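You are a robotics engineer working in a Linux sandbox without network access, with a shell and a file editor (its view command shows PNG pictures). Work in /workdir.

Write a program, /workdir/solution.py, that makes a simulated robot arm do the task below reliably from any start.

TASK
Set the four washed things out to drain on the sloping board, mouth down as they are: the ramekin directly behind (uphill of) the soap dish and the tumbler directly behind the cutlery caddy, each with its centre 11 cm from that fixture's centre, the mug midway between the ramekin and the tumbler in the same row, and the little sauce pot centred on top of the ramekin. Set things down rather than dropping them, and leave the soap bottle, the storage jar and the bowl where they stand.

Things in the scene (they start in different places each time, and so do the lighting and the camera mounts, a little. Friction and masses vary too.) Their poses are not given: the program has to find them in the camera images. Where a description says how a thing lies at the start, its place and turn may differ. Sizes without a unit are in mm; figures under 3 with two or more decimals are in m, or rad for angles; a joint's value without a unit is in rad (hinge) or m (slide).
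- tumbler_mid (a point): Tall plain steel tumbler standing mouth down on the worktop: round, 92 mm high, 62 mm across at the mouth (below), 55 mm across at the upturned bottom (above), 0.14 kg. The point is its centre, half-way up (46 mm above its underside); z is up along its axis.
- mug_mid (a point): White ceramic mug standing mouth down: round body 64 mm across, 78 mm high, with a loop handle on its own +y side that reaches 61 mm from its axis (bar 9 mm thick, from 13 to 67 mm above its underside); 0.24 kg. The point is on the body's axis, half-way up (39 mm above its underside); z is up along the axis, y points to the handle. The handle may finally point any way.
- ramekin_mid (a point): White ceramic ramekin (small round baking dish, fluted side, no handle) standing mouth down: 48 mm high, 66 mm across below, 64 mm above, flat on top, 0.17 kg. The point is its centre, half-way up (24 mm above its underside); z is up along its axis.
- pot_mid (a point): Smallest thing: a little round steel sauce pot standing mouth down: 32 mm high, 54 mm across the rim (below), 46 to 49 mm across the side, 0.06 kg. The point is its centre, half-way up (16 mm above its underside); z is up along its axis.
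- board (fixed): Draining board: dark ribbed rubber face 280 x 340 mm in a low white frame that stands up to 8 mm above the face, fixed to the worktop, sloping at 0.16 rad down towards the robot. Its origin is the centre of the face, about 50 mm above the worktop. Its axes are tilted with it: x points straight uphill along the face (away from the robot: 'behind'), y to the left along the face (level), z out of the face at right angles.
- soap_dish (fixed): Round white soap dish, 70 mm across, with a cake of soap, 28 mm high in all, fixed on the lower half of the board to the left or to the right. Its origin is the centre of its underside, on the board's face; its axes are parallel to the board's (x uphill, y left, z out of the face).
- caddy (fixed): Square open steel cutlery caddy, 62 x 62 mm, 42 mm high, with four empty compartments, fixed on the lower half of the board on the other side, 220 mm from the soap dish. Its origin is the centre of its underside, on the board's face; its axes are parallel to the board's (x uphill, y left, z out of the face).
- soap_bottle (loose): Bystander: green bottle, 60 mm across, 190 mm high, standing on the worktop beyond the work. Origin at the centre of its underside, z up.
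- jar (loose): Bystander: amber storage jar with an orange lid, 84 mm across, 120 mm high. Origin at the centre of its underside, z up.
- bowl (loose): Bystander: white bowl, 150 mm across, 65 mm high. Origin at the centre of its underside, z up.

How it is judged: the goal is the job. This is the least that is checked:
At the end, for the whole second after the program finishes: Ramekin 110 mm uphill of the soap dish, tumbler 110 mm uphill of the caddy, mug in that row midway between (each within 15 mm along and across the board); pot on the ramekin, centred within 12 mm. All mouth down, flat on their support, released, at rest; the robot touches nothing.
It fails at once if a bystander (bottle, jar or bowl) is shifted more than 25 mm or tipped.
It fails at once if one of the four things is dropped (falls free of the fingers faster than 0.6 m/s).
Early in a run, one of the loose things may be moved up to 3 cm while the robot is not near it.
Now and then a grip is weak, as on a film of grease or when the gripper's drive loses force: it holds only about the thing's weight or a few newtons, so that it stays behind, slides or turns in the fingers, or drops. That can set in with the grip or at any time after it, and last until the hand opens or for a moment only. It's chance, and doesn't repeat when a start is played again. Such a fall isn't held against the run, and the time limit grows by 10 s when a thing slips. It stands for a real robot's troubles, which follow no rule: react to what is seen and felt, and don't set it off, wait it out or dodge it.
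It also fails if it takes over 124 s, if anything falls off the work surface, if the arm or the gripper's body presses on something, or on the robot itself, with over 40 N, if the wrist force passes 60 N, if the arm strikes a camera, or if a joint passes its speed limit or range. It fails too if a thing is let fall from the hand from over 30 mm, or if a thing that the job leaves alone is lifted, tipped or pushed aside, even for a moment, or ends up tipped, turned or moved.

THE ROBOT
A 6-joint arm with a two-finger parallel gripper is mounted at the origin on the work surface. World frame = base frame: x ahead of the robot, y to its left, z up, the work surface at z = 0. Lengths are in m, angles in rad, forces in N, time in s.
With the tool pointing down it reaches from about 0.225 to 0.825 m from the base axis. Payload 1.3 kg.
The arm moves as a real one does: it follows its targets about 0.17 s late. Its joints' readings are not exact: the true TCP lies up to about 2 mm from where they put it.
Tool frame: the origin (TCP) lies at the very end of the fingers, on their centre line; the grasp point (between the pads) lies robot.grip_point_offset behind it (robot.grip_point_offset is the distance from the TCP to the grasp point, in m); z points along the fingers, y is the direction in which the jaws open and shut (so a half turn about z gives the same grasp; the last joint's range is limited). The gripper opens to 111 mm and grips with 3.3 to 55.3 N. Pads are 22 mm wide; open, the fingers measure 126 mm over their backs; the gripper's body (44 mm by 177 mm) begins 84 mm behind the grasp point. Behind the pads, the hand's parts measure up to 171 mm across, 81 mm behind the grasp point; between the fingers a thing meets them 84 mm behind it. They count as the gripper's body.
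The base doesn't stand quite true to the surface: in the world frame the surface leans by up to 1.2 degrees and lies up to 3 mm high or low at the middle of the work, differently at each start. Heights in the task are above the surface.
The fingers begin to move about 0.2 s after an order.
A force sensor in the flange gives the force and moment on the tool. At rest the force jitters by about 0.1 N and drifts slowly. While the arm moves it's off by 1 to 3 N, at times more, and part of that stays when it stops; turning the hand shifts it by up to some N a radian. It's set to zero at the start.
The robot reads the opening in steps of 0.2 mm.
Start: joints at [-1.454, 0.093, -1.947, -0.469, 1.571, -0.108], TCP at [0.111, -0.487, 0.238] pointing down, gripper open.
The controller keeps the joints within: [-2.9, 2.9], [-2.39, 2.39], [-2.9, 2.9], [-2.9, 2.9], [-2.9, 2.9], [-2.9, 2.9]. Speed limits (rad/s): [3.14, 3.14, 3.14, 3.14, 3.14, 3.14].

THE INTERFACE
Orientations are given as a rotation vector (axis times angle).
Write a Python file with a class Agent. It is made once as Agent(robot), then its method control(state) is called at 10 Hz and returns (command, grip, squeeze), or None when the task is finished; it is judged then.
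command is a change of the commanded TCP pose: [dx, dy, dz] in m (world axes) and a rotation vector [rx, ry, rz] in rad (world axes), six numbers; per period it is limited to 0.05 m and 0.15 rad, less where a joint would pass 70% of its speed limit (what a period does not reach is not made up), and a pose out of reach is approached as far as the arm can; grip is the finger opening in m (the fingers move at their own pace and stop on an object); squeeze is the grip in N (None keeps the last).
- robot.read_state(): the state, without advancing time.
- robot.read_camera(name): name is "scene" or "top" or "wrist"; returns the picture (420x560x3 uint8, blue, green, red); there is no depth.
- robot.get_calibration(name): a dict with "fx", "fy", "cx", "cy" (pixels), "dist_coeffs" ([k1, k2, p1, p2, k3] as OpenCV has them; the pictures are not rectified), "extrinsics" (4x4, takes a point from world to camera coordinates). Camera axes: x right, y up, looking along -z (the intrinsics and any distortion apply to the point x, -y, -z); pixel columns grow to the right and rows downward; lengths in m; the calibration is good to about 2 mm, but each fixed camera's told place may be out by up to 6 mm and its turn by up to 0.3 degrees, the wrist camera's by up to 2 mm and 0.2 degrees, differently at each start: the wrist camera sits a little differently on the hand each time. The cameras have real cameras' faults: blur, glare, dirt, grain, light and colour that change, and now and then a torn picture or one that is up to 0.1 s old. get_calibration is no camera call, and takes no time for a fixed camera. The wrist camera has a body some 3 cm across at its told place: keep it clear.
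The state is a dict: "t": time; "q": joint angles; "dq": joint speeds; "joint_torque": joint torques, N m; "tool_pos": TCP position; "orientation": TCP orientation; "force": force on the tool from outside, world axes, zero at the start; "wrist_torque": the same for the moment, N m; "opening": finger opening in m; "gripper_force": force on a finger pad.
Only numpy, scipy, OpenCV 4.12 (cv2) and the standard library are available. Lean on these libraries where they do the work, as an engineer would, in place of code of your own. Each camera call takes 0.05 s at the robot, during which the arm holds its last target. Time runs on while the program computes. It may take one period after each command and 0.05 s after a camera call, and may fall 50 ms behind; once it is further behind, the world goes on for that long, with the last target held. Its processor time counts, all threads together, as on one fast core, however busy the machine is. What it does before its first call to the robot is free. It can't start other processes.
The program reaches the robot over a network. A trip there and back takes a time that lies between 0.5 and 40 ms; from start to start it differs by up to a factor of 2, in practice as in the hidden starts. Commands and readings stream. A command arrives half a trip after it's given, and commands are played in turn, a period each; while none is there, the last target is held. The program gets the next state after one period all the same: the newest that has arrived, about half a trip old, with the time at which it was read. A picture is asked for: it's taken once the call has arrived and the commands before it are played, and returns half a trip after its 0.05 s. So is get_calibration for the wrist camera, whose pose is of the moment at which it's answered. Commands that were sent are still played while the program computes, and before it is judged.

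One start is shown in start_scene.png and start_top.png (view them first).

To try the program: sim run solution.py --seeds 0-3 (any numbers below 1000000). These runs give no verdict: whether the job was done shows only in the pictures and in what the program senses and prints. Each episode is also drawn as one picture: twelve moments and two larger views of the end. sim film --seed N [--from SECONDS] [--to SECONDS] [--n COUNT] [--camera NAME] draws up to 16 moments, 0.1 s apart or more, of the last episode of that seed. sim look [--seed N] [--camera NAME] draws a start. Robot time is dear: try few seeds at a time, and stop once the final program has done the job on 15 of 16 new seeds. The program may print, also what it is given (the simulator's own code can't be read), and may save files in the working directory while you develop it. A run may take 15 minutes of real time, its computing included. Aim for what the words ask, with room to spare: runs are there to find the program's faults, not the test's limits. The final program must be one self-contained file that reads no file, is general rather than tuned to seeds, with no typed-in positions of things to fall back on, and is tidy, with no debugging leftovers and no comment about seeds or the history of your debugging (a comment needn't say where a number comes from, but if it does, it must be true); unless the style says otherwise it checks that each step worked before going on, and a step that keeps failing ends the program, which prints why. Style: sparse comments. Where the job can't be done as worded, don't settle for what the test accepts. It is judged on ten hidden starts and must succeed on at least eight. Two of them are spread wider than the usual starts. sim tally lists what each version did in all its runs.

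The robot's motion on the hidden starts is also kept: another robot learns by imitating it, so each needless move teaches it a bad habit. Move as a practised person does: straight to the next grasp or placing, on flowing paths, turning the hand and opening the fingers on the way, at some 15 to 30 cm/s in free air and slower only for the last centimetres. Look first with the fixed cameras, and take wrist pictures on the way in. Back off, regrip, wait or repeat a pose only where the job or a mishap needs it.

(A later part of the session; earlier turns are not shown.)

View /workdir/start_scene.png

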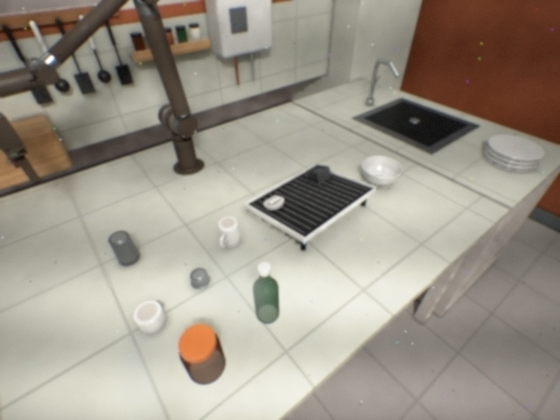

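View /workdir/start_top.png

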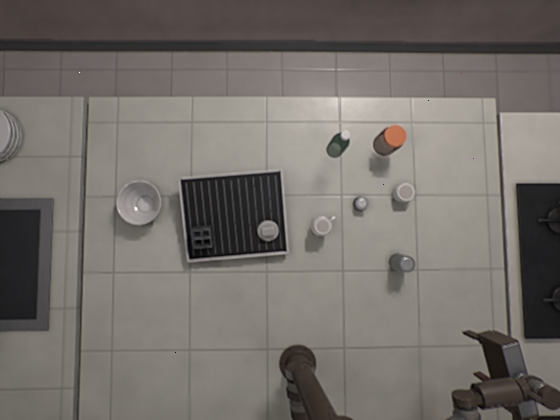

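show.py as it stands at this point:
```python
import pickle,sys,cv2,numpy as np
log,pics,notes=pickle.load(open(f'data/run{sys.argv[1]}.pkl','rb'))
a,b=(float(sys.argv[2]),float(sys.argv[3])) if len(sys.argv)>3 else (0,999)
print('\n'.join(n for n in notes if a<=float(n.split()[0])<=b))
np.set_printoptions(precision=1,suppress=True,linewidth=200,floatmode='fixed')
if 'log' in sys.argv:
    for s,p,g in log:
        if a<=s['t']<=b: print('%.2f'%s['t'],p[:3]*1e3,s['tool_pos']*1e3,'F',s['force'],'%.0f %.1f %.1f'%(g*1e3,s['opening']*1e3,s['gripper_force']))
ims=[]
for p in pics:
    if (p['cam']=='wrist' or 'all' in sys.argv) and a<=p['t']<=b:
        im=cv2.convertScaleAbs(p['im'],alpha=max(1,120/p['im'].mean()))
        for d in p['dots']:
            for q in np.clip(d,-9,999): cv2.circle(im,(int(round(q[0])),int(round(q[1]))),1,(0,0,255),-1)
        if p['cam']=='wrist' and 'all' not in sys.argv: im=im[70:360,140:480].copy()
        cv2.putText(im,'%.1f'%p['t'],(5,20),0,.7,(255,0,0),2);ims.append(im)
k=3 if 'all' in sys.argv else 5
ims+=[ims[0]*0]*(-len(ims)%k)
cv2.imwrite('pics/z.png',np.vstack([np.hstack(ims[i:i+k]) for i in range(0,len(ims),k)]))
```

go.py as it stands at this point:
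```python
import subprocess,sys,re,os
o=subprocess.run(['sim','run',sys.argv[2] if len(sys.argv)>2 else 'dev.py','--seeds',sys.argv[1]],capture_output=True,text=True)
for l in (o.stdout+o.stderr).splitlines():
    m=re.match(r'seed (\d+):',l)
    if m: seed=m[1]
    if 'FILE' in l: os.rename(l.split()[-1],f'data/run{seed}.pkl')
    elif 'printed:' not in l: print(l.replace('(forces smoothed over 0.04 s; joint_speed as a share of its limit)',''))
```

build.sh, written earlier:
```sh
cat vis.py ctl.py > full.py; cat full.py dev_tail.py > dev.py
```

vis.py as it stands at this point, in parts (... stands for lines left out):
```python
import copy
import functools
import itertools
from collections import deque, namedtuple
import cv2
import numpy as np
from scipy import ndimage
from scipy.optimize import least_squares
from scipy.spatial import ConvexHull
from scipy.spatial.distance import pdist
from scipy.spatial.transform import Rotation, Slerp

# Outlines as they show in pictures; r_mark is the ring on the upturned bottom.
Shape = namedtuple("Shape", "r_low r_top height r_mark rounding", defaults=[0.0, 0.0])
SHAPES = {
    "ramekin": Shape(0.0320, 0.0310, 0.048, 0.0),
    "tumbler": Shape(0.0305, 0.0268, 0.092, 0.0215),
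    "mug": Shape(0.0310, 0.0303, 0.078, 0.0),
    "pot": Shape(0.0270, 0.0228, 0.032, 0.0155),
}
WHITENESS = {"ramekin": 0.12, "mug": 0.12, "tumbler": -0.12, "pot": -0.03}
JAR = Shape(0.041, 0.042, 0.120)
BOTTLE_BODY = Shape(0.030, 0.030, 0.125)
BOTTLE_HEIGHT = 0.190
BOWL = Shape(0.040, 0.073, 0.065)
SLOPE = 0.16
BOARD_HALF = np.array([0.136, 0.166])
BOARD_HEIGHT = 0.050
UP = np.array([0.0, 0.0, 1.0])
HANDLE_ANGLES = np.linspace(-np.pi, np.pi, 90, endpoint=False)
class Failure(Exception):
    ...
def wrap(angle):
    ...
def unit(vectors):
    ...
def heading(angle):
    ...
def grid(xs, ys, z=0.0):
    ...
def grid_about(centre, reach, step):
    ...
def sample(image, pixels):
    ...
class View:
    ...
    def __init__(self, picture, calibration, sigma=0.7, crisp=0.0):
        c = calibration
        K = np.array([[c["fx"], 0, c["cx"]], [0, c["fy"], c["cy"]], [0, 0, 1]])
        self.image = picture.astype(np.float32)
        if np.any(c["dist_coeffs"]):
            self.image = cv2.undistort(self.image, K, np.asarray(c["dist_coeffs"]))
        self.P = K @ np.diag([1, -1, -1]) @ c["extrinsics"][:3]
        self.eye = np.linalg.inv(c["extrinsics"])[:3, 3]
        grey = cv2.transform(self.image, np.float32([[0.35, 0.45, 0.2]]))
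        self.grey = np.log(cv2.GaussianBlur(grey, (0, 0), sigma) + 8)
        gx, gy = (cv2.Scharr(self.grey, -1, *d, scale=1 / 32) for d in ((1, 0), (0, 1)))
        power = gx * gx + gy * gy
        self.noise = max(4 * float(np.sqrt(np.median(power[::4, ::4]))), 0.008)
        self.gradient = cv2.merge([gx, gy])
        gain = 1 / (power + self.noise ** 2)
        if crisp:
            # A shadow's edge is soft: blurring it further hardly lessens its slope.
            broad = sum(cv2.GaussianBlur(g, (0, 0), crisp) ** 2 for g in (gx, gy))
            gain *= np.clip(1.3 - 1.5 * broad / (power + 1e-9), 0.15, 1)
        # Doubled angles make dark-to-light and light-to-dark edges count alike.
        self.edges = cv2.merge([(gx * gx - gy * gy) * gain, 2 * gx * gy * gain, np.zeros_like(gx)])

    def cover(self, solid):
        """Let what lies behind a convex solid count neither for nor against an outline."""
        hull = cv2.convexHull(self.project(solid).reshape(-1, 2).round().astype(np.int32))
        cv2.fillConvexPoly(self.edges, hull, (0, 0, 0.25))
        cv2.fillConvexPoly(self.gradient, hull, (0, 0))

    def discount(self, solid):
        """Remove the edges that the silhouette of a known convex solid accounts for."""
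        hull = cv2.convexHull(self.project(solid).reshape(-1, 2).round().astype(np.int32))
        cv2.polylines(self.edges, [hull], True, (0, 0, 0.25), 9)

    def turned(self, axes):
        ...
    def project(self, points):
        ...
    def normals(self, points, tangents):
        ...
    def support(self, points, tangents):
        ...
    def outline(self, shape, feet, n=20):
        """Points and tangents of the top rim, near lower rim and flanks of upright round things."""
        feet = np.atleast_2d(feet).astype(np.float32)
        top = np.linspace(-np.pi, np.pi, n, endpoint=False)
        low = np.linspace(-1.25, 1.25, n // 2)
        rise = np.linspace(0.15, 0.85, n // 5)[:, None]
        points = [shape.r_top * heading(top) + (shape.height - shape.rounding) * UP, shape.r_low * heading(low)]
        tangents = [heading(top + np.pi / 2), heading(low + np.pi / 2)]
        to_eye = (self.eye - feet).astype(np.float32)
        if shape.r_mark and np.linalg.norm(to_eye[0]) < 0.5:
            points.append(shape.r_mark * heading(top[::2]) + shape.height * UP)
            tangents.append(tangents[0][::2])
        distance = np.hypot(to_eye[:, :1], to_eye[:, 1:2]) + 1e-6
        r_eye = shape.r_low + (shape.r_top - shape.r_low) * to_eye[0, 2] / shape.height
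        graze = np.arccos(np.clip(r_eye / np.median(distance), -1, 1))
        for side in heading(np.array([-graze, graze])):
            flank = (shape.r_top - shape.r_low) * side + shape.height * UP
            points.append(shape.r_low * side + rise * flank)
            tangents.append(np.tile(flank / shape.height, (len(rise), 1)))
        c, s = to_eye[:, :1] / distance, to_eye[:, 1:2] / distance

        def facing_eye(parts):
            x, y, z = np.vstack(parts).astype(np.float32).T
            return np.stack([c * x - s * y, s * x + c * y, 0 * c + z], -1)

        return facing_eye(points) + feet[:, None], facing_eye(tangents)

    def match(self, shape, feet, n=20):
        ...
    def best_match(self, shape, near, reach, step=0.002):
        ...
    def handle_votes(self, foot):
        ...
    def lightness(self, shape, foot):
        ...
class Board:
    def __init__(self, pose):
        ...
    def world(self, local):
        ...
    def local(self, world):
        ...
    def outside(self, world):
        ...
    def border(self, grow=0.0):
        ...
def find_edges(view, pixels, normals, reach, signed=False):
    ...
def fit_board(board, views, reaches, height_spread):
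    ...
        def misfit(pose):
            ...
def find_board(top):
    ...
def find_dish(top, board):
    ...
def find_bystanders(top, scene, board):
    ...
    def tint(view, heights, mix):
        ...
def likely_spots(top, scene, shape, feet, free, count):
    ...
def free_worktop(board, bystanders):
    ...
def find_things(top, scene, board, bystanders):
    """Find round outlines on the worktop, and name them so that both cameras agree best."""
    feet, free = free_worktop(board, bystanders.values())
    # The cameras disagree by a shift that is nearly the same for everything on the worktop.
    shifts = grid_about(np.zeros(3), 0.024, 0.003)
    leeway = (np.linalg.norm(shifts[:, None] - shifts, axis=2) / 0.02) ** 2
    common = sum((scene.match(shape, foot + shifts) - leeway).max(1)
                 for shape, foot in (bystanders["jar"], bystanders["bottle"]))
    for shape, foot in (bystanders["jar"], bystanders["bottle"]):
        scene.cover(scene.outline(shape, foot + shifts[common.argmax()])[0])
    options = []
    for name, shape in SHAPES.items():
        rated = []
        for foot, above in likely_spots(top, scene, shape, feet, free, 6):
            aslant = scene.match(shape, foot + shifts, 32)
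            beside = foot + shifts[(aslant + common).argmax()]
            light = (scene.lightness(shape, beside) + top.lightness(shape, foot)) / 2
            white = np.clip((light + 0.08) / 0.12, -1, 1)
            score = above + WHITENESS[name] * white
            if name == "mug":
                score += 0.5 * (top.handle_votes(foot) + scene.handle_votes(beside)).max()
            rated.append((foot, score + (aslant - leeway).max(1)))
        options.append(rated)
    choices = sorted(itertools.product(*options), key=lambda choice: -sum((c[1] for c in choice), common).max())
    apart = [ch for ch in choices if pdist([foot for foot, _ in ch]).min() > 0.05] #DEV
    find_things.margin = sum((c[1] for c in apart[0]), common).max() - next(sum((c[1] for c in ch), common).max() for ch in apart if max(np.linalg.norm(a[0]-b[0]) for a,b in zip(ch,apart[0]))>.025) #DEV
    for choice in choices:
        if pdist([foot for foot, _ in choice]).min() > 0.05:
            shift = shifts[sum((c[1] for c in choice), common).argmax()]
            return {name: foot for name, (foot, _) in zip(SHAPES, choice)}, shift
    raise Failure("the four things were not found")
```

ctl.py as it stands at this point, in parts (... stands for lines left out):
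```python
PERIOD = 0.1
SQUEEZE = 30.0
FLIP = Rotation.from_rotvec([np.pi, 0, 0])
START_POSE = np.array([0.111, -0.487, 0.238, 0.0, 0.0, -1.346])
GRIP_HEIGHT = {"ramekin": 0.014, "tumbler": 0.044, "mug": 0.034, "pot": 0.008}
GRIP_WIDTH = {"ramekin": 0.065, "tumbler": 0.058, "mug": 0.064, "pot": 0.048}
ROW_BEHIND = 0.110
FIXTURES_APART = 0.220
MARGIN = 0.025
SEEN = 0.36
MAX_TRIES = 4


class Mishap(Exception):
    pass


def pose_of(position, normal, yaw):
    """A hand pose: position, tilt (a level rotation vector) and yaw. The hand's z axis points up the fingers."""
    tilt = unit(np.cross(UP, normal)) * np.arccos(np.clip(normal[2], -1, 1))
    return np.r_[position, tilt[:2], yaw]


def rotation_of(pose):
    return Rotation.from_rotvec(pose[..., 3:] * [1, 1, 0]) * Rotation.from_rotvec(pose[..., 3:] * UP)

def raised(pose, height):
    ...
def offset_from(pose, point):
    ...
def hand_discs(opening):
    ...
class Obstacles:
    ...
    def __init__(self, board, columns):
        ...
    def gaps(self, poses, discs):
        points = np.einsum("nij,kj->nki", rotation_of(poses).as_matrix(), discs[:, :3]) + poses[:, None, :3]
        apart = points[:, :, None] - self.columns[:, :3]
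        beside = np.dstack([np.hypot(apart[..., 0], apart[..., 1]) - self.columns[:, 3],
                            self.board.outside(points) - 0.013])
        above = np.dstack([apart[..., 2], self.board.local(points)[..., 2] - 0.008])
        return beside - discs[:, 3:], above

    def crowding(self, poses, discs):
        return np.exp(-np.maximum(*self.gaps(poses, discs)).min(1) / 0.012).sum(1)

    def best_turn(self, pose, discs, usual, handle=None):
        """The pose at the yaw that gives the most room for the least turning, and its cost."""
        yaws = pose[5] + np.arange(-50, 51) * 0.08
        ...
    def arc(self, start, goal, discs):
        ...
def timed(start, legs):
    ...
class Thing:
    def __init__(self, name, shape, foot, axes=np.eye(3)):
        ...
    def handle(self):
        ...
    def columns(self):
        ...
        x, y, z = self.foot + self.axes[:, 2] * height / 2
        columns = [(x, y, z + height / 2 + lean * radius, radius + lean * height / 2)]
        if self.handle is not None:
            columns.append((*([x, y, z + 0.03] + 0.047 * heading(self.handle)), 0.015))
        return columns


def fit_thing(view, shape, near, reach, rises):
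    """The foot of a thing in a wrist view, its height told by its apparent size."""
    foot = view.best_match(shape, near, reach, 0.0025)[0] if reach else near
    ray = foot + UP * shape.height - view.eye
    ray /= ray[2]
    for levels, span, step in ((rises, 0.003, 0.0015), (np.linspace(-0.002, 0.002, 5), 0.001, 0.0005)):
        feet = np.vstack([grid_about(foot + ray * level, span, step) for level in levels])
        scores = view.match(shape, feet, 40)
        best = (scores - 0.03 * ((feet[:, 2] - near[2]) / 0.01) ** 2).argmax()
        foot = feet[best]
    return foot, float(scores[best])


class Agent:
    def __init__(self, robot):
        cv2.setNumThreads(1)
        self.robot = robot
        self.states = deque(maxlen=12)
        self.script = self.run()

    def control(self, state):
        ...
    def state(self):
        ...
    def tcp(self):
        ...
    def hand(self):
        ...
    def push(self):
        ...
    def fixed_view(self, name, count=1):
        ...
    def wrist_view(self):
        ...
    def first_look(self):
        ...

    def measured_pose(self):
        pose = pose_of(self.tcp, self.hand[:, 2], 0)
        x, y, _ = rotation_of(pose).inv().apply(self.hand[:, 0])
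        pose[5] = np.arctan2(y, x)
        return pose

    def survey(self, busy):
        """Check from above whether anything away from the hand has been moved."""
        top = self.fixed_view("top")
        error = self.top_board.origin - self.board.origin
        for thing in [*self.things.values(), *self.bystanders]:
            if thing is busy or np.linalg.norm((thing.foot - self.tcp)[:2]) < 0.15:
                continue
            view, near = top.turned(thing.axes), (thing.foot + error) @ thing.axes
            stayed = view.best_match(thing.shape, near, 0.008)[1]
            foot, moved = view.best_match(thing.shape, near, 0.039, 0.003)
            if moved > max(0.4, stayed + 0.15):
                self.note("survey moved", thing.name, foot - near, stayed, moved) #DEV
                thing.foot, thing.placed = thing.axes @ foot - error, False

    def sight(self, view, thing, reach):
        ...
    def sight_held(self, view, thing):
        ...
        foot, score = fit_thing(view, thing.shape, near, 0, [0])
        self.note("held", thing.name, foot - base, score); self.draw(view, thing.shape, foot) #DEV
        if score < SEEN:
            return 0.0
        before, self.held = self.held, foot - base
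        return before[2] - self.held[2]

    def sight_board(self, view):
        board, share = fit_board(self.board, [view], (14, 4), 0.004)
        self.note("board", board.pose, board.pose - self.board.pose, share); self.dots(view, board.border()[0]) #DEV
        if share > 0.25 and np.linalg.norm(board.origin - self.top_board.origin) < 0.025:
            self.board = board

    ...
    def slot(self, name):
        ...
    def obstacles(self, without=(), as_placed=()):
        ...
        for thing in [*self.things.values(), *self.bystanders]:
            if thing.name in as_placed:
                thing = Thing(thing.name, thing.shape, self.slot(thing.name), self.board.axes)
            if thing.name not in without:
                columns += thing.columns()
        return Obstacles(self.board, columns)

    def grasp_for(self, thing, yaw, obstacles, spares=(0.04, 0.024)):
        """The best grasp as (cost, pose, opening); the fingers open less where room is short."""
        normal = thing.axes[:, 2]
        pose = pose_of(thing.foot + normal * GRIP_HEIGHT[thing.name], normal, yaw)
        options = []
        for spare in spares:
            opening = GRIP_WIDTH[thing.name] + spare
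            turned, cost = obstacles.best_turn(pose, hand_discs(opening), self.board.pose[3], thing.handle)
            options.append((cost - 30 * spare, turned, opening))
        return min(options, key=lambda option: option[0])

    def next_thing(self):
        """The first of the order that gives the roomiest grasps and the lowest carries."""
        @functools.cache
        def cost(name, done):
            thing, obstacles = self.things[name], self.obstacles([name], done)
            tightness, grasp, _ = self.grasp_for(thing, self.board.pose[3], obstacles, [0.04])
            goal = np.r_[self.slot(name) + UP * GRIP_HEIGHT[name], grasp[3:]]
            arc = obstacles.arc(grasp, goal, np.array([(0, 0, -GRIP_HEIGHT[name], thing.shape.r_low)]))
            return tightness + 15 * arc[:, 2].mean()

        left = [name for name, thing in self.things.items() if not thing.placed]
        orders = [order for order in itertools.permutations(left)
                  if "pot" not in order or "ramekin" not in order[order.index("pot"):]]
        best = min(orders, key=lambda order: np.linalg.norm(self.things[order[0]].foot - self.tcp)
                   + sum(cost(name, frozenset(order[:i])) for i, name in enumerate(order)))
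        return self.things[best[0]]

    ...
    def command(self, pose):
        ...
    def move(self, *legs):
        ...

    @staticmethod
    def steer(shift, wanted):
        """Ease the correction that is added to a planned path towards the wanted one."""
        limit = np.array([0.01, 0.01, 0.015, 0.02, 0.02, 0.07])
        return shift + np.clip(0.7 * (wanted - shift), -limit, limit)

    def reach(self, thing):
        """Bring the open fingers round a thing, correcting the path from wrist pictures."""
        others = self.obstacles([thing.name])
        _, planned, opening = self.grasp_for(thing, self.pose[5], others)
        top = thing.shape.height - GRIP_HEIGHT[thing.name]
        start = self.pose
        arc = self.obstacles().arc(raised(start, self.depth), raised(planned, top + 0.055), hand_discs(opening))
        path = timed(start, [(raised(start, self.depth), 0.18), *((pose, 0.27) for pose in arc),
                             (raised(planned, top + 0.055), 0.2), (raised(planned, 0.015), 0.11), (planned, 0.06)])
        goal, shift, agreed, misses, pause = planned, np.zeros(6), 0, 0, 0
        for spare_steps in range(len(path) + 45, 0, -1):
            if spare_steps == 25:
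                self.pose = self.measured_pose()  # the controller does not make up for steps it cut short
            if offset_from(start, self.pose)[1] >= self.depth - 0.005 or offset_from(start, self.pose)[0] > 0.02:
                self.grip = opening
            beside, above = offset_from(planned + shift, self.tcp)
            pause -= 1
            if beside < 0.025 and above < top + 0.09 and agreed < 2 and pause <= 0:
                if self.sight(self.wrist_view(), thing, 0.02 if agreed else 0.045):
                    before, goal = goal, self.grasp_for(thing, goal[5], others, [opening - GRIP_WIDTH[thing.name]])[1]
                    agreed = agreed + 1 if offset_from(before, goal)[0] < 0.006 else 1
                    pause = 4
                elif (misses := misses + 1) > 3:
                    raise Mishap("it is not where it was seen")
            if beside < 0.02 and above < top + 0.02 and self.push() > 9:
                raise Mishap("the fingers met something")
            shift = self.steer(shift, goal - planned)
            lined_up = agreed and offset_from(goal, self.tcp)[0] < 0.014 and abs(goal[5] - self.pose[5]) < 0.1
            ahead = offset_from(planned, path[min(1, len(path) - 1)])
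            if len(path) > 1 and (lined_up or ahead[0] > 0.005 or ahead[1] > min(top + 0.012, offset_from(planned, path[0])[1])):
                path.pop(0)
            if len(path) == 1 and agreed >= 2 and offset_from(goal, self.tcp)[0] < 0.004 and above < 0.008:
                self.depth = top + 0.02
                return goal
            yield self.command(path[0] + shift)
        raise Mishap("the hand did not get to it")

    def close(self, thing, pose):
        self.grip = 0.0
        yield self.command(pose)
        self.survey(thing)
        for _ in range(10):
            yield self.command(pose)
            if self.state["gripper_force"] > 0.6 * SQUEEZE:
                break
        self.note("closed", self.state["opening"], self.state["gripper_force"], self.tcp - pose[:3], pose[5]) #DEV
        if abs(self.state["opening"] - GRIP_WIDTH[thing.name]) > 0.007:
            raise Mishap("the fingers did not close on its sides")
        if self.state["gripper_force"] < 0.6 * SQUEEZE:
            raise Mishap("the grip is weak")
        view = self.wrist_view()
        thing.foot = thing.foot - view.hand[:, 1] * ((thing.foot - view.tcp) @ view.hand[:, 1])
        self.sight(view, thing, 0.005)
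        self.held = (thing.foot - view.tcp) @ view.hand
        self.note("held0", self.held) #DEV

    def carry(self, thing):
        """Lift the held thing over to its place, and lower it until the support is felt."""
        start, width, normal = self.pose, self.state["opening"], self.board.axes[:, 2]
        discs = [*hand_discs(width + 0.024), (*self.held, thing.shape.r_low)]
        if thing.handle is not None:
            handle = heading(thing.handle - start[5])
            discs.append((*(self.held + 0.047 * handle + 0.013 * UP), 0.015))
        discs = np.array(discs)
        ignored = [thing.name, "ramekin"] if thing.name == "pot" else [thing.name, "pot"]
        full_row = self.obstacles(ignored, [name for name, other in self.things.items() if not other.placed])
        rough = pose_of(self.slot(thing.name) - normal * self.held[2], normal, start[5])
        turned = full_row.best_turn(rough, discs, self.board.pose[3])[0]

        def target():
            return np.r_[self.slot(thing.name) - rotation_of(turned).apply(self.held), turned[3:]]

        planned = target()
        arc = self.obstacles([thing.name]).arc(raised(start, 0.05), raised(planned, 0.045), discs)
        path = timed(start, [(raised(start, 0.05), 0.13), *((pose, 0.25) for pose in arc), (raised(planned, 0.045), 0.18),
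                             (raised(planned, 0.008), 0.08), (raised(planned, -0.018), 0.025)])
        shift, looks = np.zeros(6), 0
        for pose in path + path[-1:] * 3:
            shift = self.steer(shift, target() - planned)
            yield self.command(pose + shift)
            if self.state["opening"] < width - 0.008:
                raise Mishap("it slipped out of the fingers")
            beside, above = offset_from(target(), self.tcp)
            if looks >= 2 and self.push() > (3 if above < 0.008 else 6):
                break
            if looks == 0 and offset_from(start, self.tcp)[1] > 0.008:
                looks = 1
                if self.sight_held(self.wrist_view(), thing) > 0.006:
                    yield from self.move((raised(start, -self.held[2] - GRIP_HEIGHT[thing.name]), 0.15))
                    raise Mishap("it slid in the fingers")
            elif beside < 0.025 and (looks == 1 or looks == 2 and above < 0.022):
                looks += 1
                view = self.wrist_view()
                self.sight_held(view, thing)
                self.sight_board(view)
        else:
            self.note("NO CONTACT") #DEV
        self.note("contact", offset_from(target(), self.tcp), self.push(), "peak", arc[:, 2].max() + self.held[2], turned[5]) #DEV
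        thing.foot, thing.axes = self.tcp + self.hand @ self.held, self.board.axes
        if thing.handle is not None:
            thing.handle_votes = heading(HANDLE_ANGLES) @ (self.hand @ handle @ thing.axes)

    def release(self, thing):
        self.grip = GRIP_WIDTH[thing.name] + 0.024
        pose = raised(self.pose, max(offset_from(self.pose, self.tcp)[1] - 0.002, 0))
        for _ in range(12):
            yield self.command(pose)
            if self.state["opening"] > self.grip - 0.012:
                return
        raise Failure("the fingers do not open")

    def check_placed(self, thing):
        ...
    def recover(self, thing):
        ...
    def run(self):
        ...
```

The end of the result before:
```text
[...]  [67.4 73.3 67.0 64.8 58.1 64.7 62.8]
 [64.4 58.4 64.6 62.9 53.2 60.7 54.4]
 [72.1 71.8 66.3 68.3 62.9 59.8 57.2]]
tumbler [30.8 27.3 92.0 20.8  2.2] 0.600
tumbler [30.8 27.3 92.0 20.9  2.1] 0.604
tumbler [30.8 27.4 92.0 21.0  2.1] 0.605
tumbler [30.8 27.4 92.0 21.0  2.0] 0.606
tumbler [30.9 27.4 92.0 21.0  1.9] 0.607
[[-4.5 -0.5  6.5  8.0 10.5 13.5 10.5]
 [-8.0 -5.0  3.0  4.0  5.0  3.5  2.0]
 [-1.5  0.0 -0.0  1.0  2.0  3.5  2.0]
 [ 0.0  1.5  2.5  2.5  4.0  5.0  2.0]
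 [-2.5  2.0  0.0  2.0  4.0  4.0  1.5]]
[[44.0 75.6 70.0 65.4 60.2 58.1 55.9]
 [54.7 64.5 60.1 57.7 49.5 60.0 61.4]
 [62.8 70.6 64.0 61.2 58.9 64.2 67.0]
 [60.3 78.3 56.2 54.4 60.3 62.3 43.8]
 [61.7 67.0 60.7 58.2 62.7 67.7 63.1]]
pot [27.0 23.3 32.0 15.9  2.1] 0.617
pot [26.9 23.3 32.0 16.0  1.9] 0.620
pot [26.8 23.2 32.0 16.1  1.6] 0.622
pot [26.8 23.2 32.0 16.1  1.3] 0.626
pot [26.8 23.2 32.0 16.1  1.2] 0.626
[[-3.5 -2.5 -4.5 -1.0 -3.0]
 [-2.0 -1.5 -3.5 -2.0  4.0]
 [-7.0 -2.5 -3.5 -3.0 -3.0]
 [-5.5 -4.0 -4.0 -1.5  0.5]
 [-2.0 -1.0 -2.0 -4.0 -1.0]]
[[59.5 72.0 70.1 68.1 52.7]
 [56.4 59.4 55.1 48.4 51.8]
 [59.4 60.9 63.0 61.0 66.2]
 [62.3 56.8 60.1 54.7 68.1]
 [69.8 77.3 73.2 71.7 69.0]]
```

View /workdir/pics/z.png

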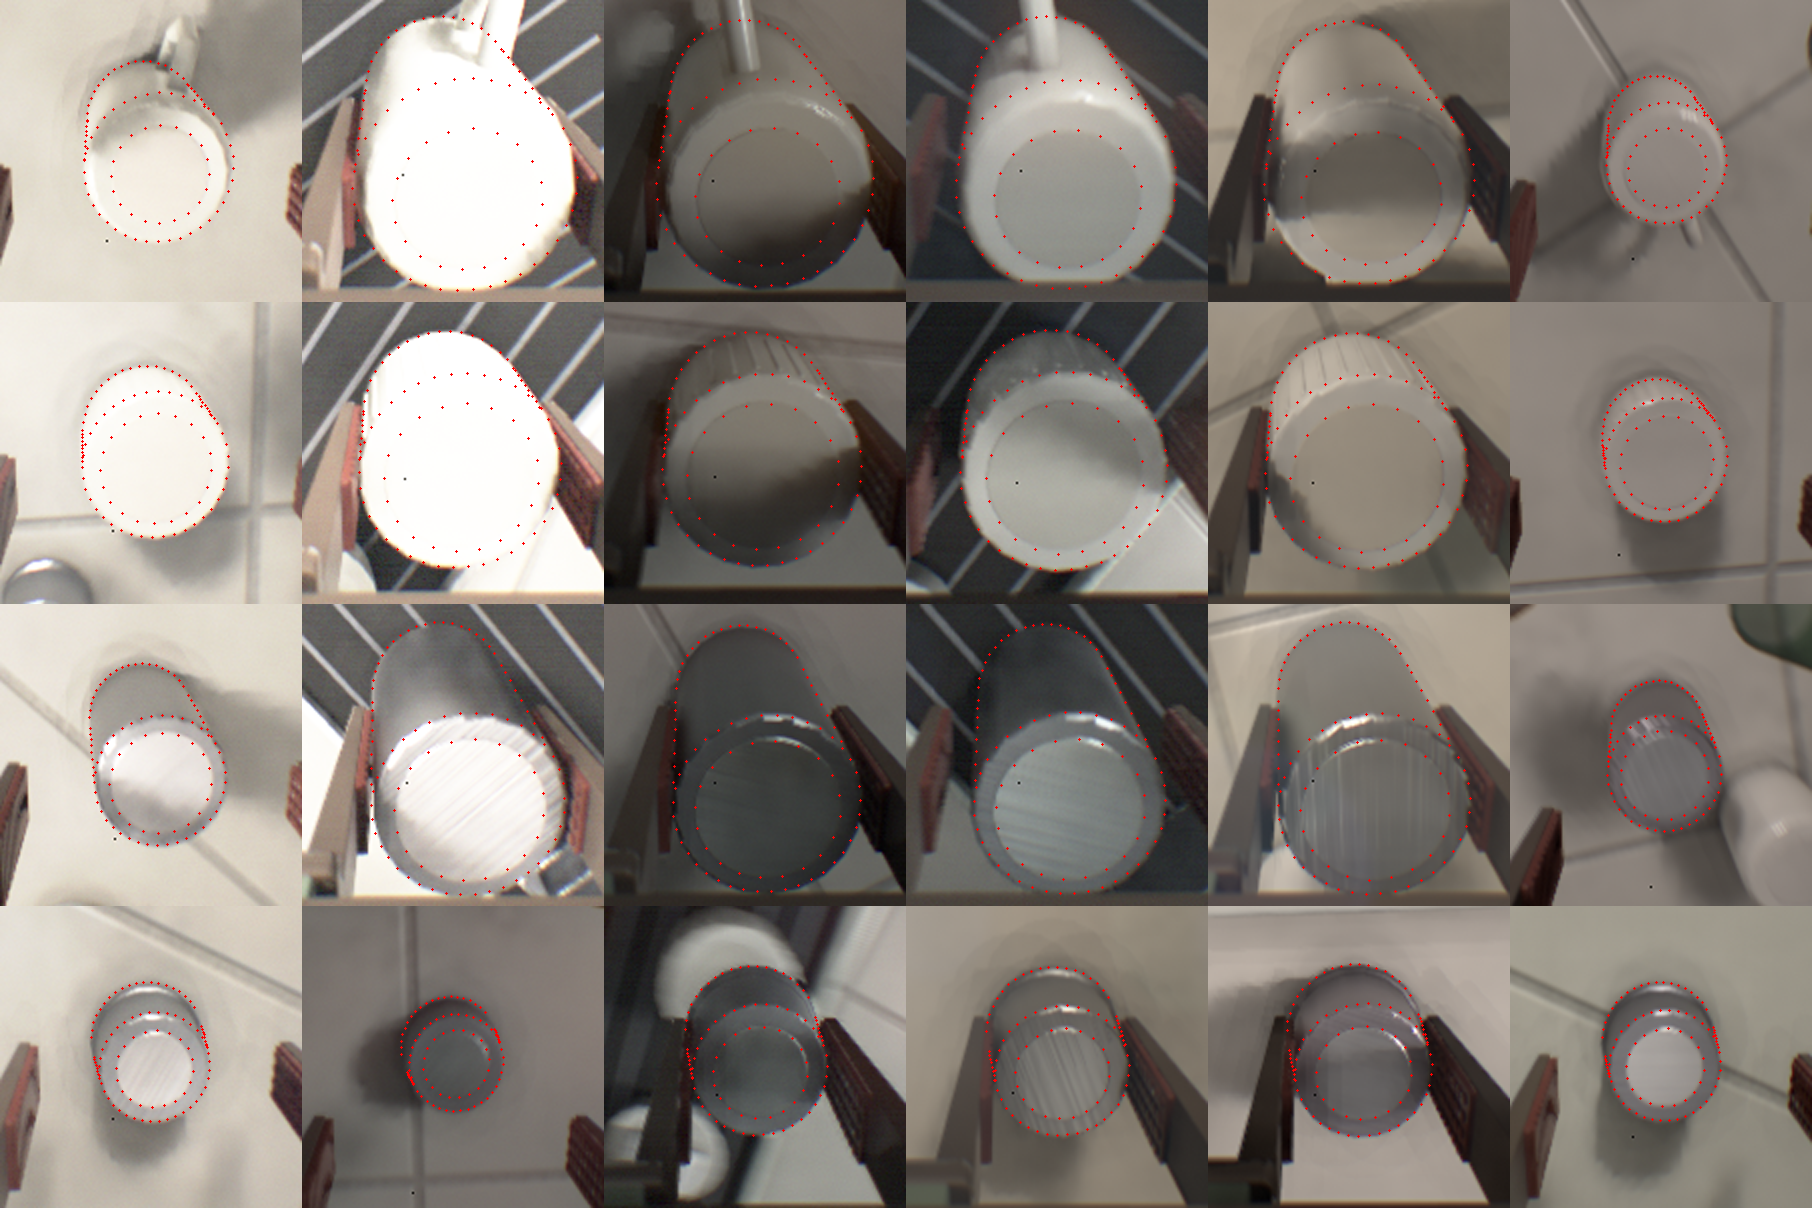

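```bash
cd /workdir; cat > ed.py <<'E'
class F:
    def __init__(s,n): s.n=n; s.t=open(n).read()
    def r(s,a,b):
        assert a in s.t,a
        s.t=s.t.replace(a,b); return s
    def span(s,a,b,new):
        i=s.t.index(a); j=s.t.index(b,i) if b else len(s.t)
        s.t=s.t[:i]+new+s.t[j:]; return s
    def save(s): open(s.n,'w').write(s.t)
E
python3 - <<'E'
from ed import F
v=F('vis.py')
v.span('# Outlines as','WHITENESS','''# r_mark is the ring on the upturned bottom, rounding the depth of the shoulder below it.
Shape = namedtuple("Shape", "r_low r_top height r_mark rounding", defaults=[0.0, 0.0])
SHAPES = {
    "ramekin": Shape(0.0328, 0.0319, 0.048, 0.0239, 0.0028),
    "tumbler": Shape(0.0309, 0.0274, 0.092, 0.0210, 0.0020),
    "mug": Shape(0.0320, 0.0320, 0.078, 0.0207, 0.0050),
    "pot": Shape(0.0268, 0.0232, 0.032, 0.0161, 0.0012),
}
''')
v.r('''        points = [shape.r_top * heading(top) + (shape.height - shape.rounding) * UP, shape.r_low * heading(low)]
''','''        near = shape.rounding * np.cos(top).clip(0)[:, None]
        points = [(shape.r_top - 0.3 * near) * heading(top) + (shape.height - shape.rounding + 0.5 * near) * UP,
                  shape.r_low * heading(low)]
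''')
v.r("def cover(self, solid):","def cover(self, solid, neutral=0.15):").r("hull, (0, 0, 0.25))","hull, (0, 0, neutral))").r("True, (0, 0, 0.25), 9)","True, (0, 0, 0.15), 9)")
v.r("foot + shifts[common.argmax()])[0])","foot + shifts[common.argmax()])[0], 0.25)")
v.span("        gain = 1 /","        # Doubled",'''        # A shadow's edge is soft: blurring it further hardly lessens its slope.
        broad = sum(cv2.GaussianBlur(g, (0, 0), crisp) ** 2 for g in (gx, gy))
        gain = np.clip(1.3 - 1.5 * broad / (power + 1e-9), 0.15, 1) / (power + self.noise ** 2)
''').r("crisp=0.0","crisp=3.0")
v.save()
c=F('ctl.py')
c.r("SEEN = 0.36","SEEN = 0.3\nLOOKALIKE = {\"ramekin\": \"mug\", \"mug\": \"ramekin\", \"tumbler\": \"pot\", \"pot\": \"tumbler\"}")
c.span("    def crowding","    def arc",'''    def best_turn(self, pose, discs, room, handle=None, within=4.0):
        """The pose at the yaw that gives the most room for the least turning, and its cost."""
        turns = np.arange(-50, 51) * 0.08
        allowed = (np.abs(turns) <= within) & (np.abs(pose[5] + turns - np.arctan2(pose[1], pose[0])) < 2.1)
        yaws = pose[5] + turns[allowed | (turns == 0)]
        poses = np.c_[np.tile(pose[:5], (len(yaws), 1)), yaws]
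        crowding = np.exp(-np.maximum(*self.gaps(poses, discs)).min(1) / room).sum(1)
        cost = 4 * crowding + 0.25 * np.abs(yaws - pose[5]) + 0.2 * (yaws - self.board.pose[3]) ** 2
        if handle is not None:
            cost += wrap(2 * (yaws - handle)) ** 4
        return poses[cost.argmin()], cost.min()

''')
c.span("def fit_thing","class Agent",'''def fit_thing(view, shape, near, reach, depth):
    """The foot of a thing in a wrist view; within the given depth, its apparent size tells its height."""
    step = np.linalg.norm(near + UP * shape.height - view.eye) / 115
    foot = view.best_match(shape, near, reach, step)[0] if reach else near
    ray = foot + UP * shape.height / 2 - view.eye
    ray /= ray[2]
    for levels, span, step in ((np.arange(-depth, depth + 0.001, 0.002), 0.0036, 0.0012),
                               (np.linspace(-0.001, 0.001, 3), 0.001, 0.0005)):
        feet = np.vstack([grid_about(foot + ray * level, span, step) for level in levels])
        scores = view.match(shape, feet, 40)
        best = (scores - 0.03 * ((feet[:, 2] - near[2]) / 0.01) ** 2).argmax()
        foot = feet[best]
    return foot, float(scores[best])


''')
c.r("sigma=1.2","sigma=1.1")
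c.r("        self.script = self.run()","        self.levels = []\n        self.depth = 0.0\n        self.script = self.run()")
c.span("    def survey","    def sight_board",'''    def support_under(self, thing):
        """The thing's foot, put on the surface on which it stands."""
        if thing.axes[2, 2] < 1:
            x, y, z = self.board.local(thing.foot)
            return self.board.world([x, y, SHAPES["ramekin"].height if z > 0.03 else 0])
        rows = np.array([(1, x - 0.5, y, z) for x, y, z in [thing.foot, *self.levels]])
        prior = np.diag([0.7, 0.15, 0.15])
        plane = np.linalg.lstsq(np.vstack([rows[1:, :3], prior]), np.r_[rows[1:, 3], 0, 0, 0], rcond=None)[0]
        return np.r_[thing.foot[:2], rows[0, :3] @ plane]

    def recheck(self, view, busy, error=0.0, within=np.inf):
        """Notice whether anything but the thing in hand has been moved."""
        for thing in [*self.things.values(), *self.bystanders]:
            stacked = thing.name in ("pot", "ramekin") and self.things["pot"].placed
            if thing is busy or stacked or np.linalg.norm(thing.foot - busy.foot) > within:
                continue
            local, near = view.turned(thing.axes), (self.support_under(thing) + error) @ thing.axes
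            stayed = local.best_match(thing.shape, near, 0.008 if thing.placed else 0.004)[1]
            if stayed > 0.55:
                continue
            foot, moved = local.best_match(thing.shape, near, 0.036, 0.003)
            if moved > max(0.36, stayed + (0.2 if thing.placed else 0.1)):
                self.note("moved", thing.name, foot - near, stayed, moved) #DEV
                thing.foot, thing.placed = thing.axes @ foot - error, False

    def arm_sweep(self):
        """Corners of a solid that contains the arm."""
        x, y, z = self.tcp
        centres = np.array([(0, 0, 0), (0.4 * x, 0.4 * y, 0.58), (x, y, z + 0.36), (x, y, z)])
        return centres[:, None] + 0.085 * heading(np.arange(8) * np.pi / 4)

    def survey(self, busy):
        top = self.fixed_view("top")
        top.cover(self.arm_sweep())
        self.dots(top, self.arm_sweep()) #DEV
        self.recheck(top, busy, self.top_board.origin - self.board.origin)

    def sight(self, view, thing, reach, depth=0.004):
        """Update a standing thing from a wrist view if it is seen, and return how well it is seen."""
        ramekin = self.things["ramekin"]
        if thing.name == "pot" and ramekin.placed:
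            under = view.turned(ramekin.axes)
            under.discount(under.outline(ramekin.shape, ramekin.foot @ ramekin.axes, 40)[0])
        view = view.turned(thing.axes)
        foot, score = fit_thing(view, thing.shape, self.support_under(thing) @ thing.axes, reach, depth)
        self.note("sight", thing.name, thing.axes @ foot, "d", foot - self.support_under(thing) @ thing.axes, score); self.draw(view, thing.shape, foot) #DEV
        if score > SEEN:
            thing.foot = thing.axes @ foot
        return score

    def sight_ahead(self, thing, first):
        """Look at the thing that the hand is coming down on, and say whether it was seen."""
        view, expected = self.wrist_view(), self.support_under(thing)
        score = self.sight(view, thing, 0.045 if first else 0.02)
        other = self.things[LOOKALIKE[thing.name]]
        if first and thing.tries == 1 and other.tries == 0:
            foot, rival = fit_thing(view, other.shape, expected, 0.025, 0.004)
            self.note("rival", rival) #DEV
            if rival > max(score, SEEN) + 0.1:
                thing.foot, other.foot = other.foot, foot
                if "mug" in (thing.name, other.name):
                    self.things["mug"].handle_votes = view.handle_votes(self.things["mug"].foot)
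                raise Replan(f"it had been mistaken for the {other.name}")
        if first and not self.levels:
            self.recheck(view, thing, within=0.18)
        if score > SEEN and thing.name == "mug" and offset_from(self.measured_pose(), thing.foot)[1] < -0.07:
            thing.handle_votes += view.turned(thing.axes).handle_votes(thing.foot @ thing.axes) * 1.5
            self.note("handle", thing.handle, thing.handle_votes.max()) #DEV
        return score > SEEN

    def sight_held(self, view, thing):
        """Say whether the held thing has slid down in the fingers, and if so update where it is held."""
        base = view.tcp @ view.hand
        view = view.turned(view.hand)
        slides = np.arange(-0.002, thing.shape.height + self.held[2] + 0.006, 0.002)
        feet = np.array([grid_about(base + self.held - UP * slide, 0.003, 0.001) for slide in slides])
        scores = view.match(thing.shape, feet.reshape(-1, 3), 32).reshape(len(slides), -1)
        foot = feet.reshape(-1, 3)[scores.argmax()]
        self.note("held", thing.name, foot - base, scores.max(), scores[:4].max()); self.draw(view, thing.shape, foot) #DEV
        slid = scores.max() > max(SEEN, scores[:4].max() + 0.08)
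        if slid:
            self.held = foot - base
        return slid

''')
c.span("    def grasp_for","    def next_thing",'''    def grasp_for(self, thing, yaw, obstacles, spares=(0.04, 0.024), within=4.0):
        """The best grasp as (cost, pose, spare opening); the fingers open less where room is short."""
        normal = thing.axes[:, 2]
        pose = pose_of(self.support_under(thing) + normal * GRIP_HEIGHT[thing.name], normal, yaw)
        options = []
        for spare in spares:
            discs = hand_discs(GRIP_WIDTH[thing.name] + spare)
            turned, cost = obstacles.best_turn(pose, discs, 0.011, thing.handle, within)
            options.append((cost - 30 * spare, turned, spare))
        return min(options, key=lambda option: option[0])

''')
c.span("    def reach","    def close",'''    def reach(self, thing):
        """Bring the open fingers round a thing, correcting the path from wrist pictures."""
        start, top = self.pose, thing.shape.height - GRIP_HEIGHT[thing.name]
        cost, planned, spare = self.grasp_for(thing, start[5], self.obstacles([thing.name]))
        unturned = self.grasp_for(thing, start[5], self.obstacles([thing.name]), [spare], 0)
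        opening = GRIP_WIDTH[thing.name] + spare
        if offset_from(unturned[1], start)[0] < 0.012 and unturned[0] < cost + 1:
            planned, legs, self.grip = unturned[1], [], opening
        else:
            clear, hover = raised(start, self.depth), raised(planned, top + 0.055)
            arc = self.obstacles().arc(clear, hover, hand_discs(opening))
            legs = [(clear, 0.18), *((pose, 0.27) for pose in arc), (hover, 0.2), (raised(planned, 0.015), 0.12)]
        path = timed(start, [*legs, (planned, 0.07)])
        goal, shift, looks, misses, pause = planned, np.zeros(6), 0, 0, 0
        for steps_left in range(len(path) + 45, 0, -1):
            if steps_left == 22:
                self.pose = self.measured_pose()  # the controller does not make up for steps that it cut short
            if np.linalg.norm(self.pose[:3] - start[:3]) >= self.depth:
                self.grip = opening
            beside, above = offset_from(planned + shift, self.tcp)
            pause -= 1
            if beside < 0.025 and above < top + 0.09 and looks < 2 and pause <= 0:
                if self.sight_ahead(thing, first=looks == 0):
                    others, before = self.obstacles([thing.name]), goal
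                    cost, goal, _ = self.grasp_for(thing, before[5], others, [spare], 0.1 if looks else 0.35)
                    if above > top and cost > self.grasp_for(thing, before[5], others)[0] + 1.5:
                        raise Replan("it needs another grasp")
                    looks, pause = looks + 1 if offset_from(before, goal)[0] < 0.007 else 1, 4
                elif (misses := misses + 1) > 3:
                    raise Mishap("it is not where it was seen")
            if beside < 0.02 and above < top + 0.02 and self.push() > 9:
                raise Mishap("the fingers met something")
            if len(path) == 1 and looks == 2 and offset_from(goal, self.tcp)[0] < 0.005 and above < 0.015:
                self.depth = top + 0.02
                return goal
            shift = self.steer(shift, goal - planned)
            if len(path) > 1:
                lined_up = looks and offset_from(goal, self.tcp)[0] < 0.4 * spare and abs(goal[5] - self.pose[5]) < 0.1
                ahead = offset_from(planned, path[1])
                entering = ahead[0] < 0.005 and ahead[1] < top + 0.012 <= offset_from(planned, path[0])[1]
                if lined_up or not entering:
                    path.pop(0)
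            yield self.command(path[0] + shift)
        raise Mishap("the hand did not get to it")

''')
c.r('''        self.sight(view, thing, 0.005)
''','''        if self.sight(view, thing, 0.004, 0.012) > SEEN and thing.axes[2, 2] == 1:
            self.levels.append(thing.foot)
''')
c.r('''        self.note("held0", self.held) #DEV
''','''        self.note("held0", self.held) #DEV
        if abs(self.held[0]) > 0.01:
            raise Mishap("it is held off centre")
        if len(self.levels) <= 1:
            self.recheck(view, thing, within=0.25)
''')
c.r("full_row.best_turn(rough, discs, self.board.pose[3])","full_row.best_turn(rough, discs, 0.008)")
c.span("(raised(planned, 0.008), 0.08)","        else:\n            self.note(\"NO",'''(raised(planned, 0.003), 0.08), (raised(planned, -0.02), 0.016)])
        shift, looks = np.zeros(6), 0
        for pose in path:
            shift = self.steer(shift, target() - planned)
            yield self.command(pose + shift)
            if self.state["opening"] < width - 0.008:
                raise Mishap("it slipped out of the fingers")
            beside, above = offset_from(target(), self.tcp)
            if looks:
                thing.foot = self.tcp + self.hand @ self.held
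            if looks >= 2 and self.push() > (3 if above < 0.008 else 6):
                break
            if looks == 0 and offset_from(start, self.tcp)[1] > 0.008:
                looks, held = 1, self.held
                if self.sight_held(self.wrist_view(), thing):
                    yield from self.move((raised(start, held[2] - self.held[2]), 0.15))
                    raise Mishap("it slid in the fingers")
            elif looks and beside < 0.025 and (looks == 1 or looks == 2 and above < 0.025):
                looks += 1
                view = self.wrist_view()
                self.sight_held(view, thing)
                self.sight_board(view)
''')
c.r("        else:\n            self.note(\"NO","        else: #DEV\n            self.note(\"NO")
c.r("        thing.foot, thing.axes = self.tcp + self.hand @ self.held, self.board.axes","        thing.axes = self.board.axes")
c.span("    def release",None,'''    def open_fingers(self, thing, pose):
        self.grip = max(self.grip, GRIP_WIDTH[thing.name] + 0.024, min(self.state["opening"] + 0.015, 0.11))
        for _ in range(15):
            yield self.command(pose)
            if self.state["opening"] > self.grip - 0.012:
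                return
        raise Failure("the fingers do not open")

    def release(self, thing):
        """Let go, taking the pressure off the support."""
        yield from self.open_fingers(thing, raised(self.pose, max(offset_from(self.pose, self.tcp)[1] - 0.001, 0)))

    def check_placed(self, thing):
        for reach in (0.008, 0.025):
            view = self.wrist_view()
            self.sight_board(view)
            seen = self.sight(view, thing, reach, 0.006) > SEEN
            miss = np.linalg.norm(((thing.foot - self.slot(thing.name)) @ self.board.axes)[:2])
            self.note("PLACED", thing.name, (thing.foot - self.slot(thing.name)) @ self.board.axes) #DEV
            thing.placed = seen and miss < (0.008 if thing.name == "pot" else 0.01)
            if thing.placed:
                return
            for _ in range(3):
                yield self.command(self.pose)
        if not seen:
            raise Mishap("it is not standing where it was set down")

    # Recovering

    def footings(self, thing, centre, reach, step):
        """For worktop and board in turn: the axes, a grid of feet and which of them are free."""
        span = np.arange(-reach, reach, step)
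        taken = self.obstacles([thing.name]).columns
        flat = grid(centre[0] + span, centre[1] + span, np.mean([foot[2] for foot in self.levels] or [0]))
        sloping = self.board.world(grid(span, span) + self.board.local(centre) * [1, 1, 0])
        for axes, feet, free in ((np.eye(3), flat, self.board.outside(flat) > 0.02),
                                 (self.board.axes, sloping, self.board.outside(sloping) < 0)):
            for x, y, _, radius in taken:
                free &= np.hypot(feet[..., 0] - x, feet[..., 1] - y) > radius
            if free.any():
                yield axes, feet, free

    def seek_by_wrist(self, thing, reach, step):
        view, found = self.wrist_view(), []
        for axes, feet, free in self.footings(thing, thing.foot, reach, step):
            local, feet = view.turned(axes), feet[free] @ axes
            for near in feet[np.argsort(local.match(thing.shape, feet))[-3:]]:
                found.append((*fit_thing(local, thing.shape, near, 0, 0.008), axes))
        foot, score, axes = max(found, key=lambda f: f[1], default=(None, 0, None))
        self.note("seek", thing.name, axes @ foot, score); self.draw(view.turned(axes), thing.shape, foot) #DEV
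        if score > SEEN + 0.08:
            self.found_again(thing, view, axes @ foot, axes)
        return score > SEEN + 0.08

    def seek_by_fixed_cameras(self, thing):
        top, scene, found = self.fixed_view("top", 2), self.fixed_view("scene", 2), []
        top.cover(self.arm_sweep())
        for axes, feet, free in self.footings(thing, thing.foot, 0.45, 0.004):
            free &= np.linalg.norm(feet, axis=-1) < 0.84
            spots = likely_spots(top.turned(axes), scene.turned(axes), thing.shape, feet @ axes, free, 1)
            found.append((*next(spots), axes))
        foot, score, axes = max(found, key=lambda f: f[1])
        self.note("seek fixed", thing.name, axes @ foot, score) #DEV
        if score > SEEN:
            self.found_again(thing, top, axes @ foot, axes)
        return score > SEEN

    def found_again(self, thing, view, foot, axes):
        if thing.name == "mug" and np.linalg.norm(foot - thing.foot) > 0.015:
            thing.handle_votes = 0.1 * thing.handle_votes + view.turned(axes).handle_votes(foot @ axes)
        thing.foot, thing.axes = foot, axes

    def recover(self, thing):
        """Open the hand and find the thing again, backing off only as far as that needs."""
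        pose = raised(self.measured_pose(), 0.02) if self.push() > 9 else self.pose
        yield from self.open_fingers(thing, pose)
        self.depth = np.clip(offset_from(self.pose, thing.foot)[1] + thing.shape.height + 0.02, 0, 0.1)
        if self.seek_by_wrist(thing, 0.1, 0.002):
            return
        clear = raised(self.pose, self.depth)
        lookout = np.r_[clear[:2], max(clear[2], 0.22), 0, 0, clear[5]]
        self.depth = 0.0
        yield from self.move((clear, 0.18), (lookout, 0.22))
        for _ in range(2):
            yield self.command(lookout)
        if self.seek_by_wrist(thing, 0.28, 0.003):
            return
        yield from self.move((START_POSE, 0.28))
        if not self.seek_by_fixed_cameras(thing):
            raise Failure(f"the {thing.name} is not standing mouth down anywhere in sight")

    def run(self):
        self.first_look()
        while not all(thing.placed for thing in self.things.values()):
            begun = [thing for thing in self.things.values() if thing.tries and not thing.placed]
            thing = begun[0] if begun else self.next_thing()
            thing.tries += 1
            if thing.tries > MAX_TRIES:
                raise Failure(f"the {thing.name} could not be placed in {MAX_TRIES} tries")
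            try:
                grasp = yield from self.reach(thing)
                yield from self.close(thing, grasp)
                yield from self.carry(thing)
                yield from self.release(thing)
                yield from self.check_placed(thing)
                self.survey(thing)
                if all(other.placed for other in self.things.values()):
                    yield from self.move((raised(self.pose, self.depth + 0.03), 0.18))
                    self.depth = 0.0
                    yield from self.check_placed(thing)
            except Replan as reason:
                print(f"New plan for the {thing.name}: {reason}.")
            except Mishap as reason:
                print(f"Trouble with the {thing.name}: {reason}.")
                self.note("MISHAP", str(reason)) #DEV
                yield from self.recover(thing)
        print("All four things were seen in their places.")
''')
c.r("class Mishap(Exception):\n    pass\n",'''class Mishap(Exception):
    """A step went wrong, and the thing has to be found again."""


class Replan(Exception):
    """What was seen on the way in calls for another approach."""
''').r("MAX_TRIES = 4","MAX_TRIES = 5")
c.save()
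E
cat > sumr.sh <<'E'
for i in "$@"; do echo "== $i"; python3 show.py $i | grep -E "PLACED|contact|CONTACT|MISHAP|moved|seek|held0"; done
E
sh build.sh; python3 go.py 5-8; sh sumr.sh 5 6 7 8
```

```text
seed 5: ran (40.18 s, 0.42 s of it while the program computed)
  peaks : {'wrist_N': 19.33, 'joint_speed': 0.18}
    All four things were seen in their places.
seed 6: ran (44.34 s, 0.87 s of it while the program computed)
  peaks : {'wrist_N': 19.28, 'joint_speed': 0.25}
    Trouble with the pot: it slid in the fingers.
    All four things were seen in their places.
seed 7: ran (39.55 s, 1.0 s of it while the program computed)
  peaks : {'wrist_N': 14.92, 'joint_speed': 0.44}
    All four things were seen in their places.
seed 8: ran (49.79 s, 0.88 s of it while the program computed)
  peaks : {'wrist_N': 15.28, 'joint_speed': 0.4}
    All four things were seen in their places.
seed 5 drawn, picture: /workdir/pics/film_27_5.png
seed 6 drawn, picture: /workdir/pics/film_27_6.png
seed 7 drawn, picture: /workdir/pics/film_27_7.png
seed 8 drawn, picture: /workdir/pics/film_27_8.png
4 run
== 5
3.49 moved bottle [6.0 -6.0 0.0] 0.204 0.384
5.17 held0 [-2.6 0.3 -22.6]
8.96 contact [2.0 4.6] 13.480 peak 0.102 -0.786
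9.45 PLACED ramekin [2.0 -1.2 7.0]
9.45 moved tumbler [24.0 -9.0 0.0] 0.059 0.607
9.45 moved bottle [-3.0 9.0 0.0] 0.454 0.638
13.82 held0 [-2.2 0.5 -12.5]
17.82 contact [2.8 2.6] 3.340 peak 0.142 -0.866
18.31 PLACED pot [2.2 1.4 4.0]
23.28 held0 [-1.1 -0.1 -38.6]
27.57 contact [2.6 -2.2] 4.814 peak 0.101 0.814
28.07 PLACED mug [3.9 2.4 1.0]
32.83 held0 [-1.6 0.2 -43.6]
36.81 contact [2.7 -2.0] 13.492 peak 0.100 0.734
37.31 PLACED tumbler [4.2 -1.2 -0.0]
38.59 PLACED tumbler [4.0 -0.5 -3.0]
== 6
5.25 held0 [-0.2 0.2 -14.6]
9.60 contact [1.5 2.3] 11.337 peak 0.112 -0.946
10.07 PLACED ramekin [1.1 1.5 1.0]
14.37 held0 [-0.9 -0.0 -37.6]
18.12 contact [1.6 -6.2] 4.985 peak 0.104 -0.866
18.60 PLACED mug [2.4 0.1 -3.0]
23.18 held0 [-0.6 0.1 -43.6]
26.82 contact [1.6 -1.8] 6.736 peak 0.105 0.654
27.30 PLACED tumbler [2.6 -2.6 -1.0]
32.01 held0 [-0.1 0.3 -7.6]
33.39 MISHAP it slid in the fingers
34.17 seek pot [350.2 -414.8 3.0] 0.703
36.18 held0 [-0.4 0.3 -7.6]
41.13 contact [5.6 14.7] 9.695 peak 0.182 0.576
41.62 PLACED pot [-1.4 1.0 5.0]
42.77 PLACED pot [0.7 2.6 -1.0]
== 7
4.24 moved pot [24.0 9.0 0.0] 0.184 0.531
4.81 held0 [-0.8 1.9 -52.6]
9.46 contact [2.4 6.3] 5.162 peak 0.102 -0.786
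9.94 PLACED tumbler [2.5 -1.5 5.0]
14.93 held0 [-1.0 1.6 -38.7]
19.06 contact [1.3 -1.7] 5.720 peak 0.102 0.814
19.53 PLACED mug [2.1 2.0 -0.0]
24.14 held0 [0.0 1.0 -15.7]
27.99 contact [1.5 -2.7] 3.408 peak 0.105 -0.946
28.48 PLACED ramekin [3.9 -1.1 3.0]
33.05 held0 [0.8 1.1 -4.7]
36.38 contact [2.4 1.9] 5.895 peak 0.153 0.974
36.85 PLACED pot [0.7 -0.6 -0.0]
38.02 PLACED pot [1.5 -0.8 -5.0]
== 8
5.79 held0 [-1.1 1.4 -15.6]
9.85 contact [2.9 1.3] 9.008 peak 0.112 -0.786
10.34 PLACED ramekin [4.8 -2.6 4.0]
15.88 held0 [-1.7 2.5 -9.6]
21.18 contact [2.7 -0.9] 5.221 peak 0.148 -0.466
21.67 PLACED pot [-1.7 -0.8 -0.0]
26.74 held0 [0.2 1.6 -34.7]
30.93 contact [2.7 0.5] 4.429 peak 0.109 0.894
31.43 PLACED mug [3.8 -0.3 -0.0]
31.43 moved tumbler [-3.0 12.0 0.0] 0.371 0.550
36.59 held0 [-1.5 1.5 -45.6]
41.07 contact [1.9 -2.7] 6.662 peak 0.108 1.134
41.57 PLACED tumbler [3.4 -13.0 -0.0]
41.97 PLACED tumbler [3.4 -13.7 0.0]
42.27 moved jar [-15.0 30.0 0.0] 0.206 0.550
42.27 moved bottle [-3.0 21.0 0.0] 0.240 0.547
42.27 moved bowl [-3.0 24.0 0.0] 0.268 0.439
43.74 held0 [-0.0 1.0 -44.3]
46.42 contact [1.5 -0.4] 9.825 peak 0.163 1.214
46.92 PLACED tumbler [2.1 0.6 0.0]
48.20 PLACED tumbler [2.7 2.0 1.0]
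```

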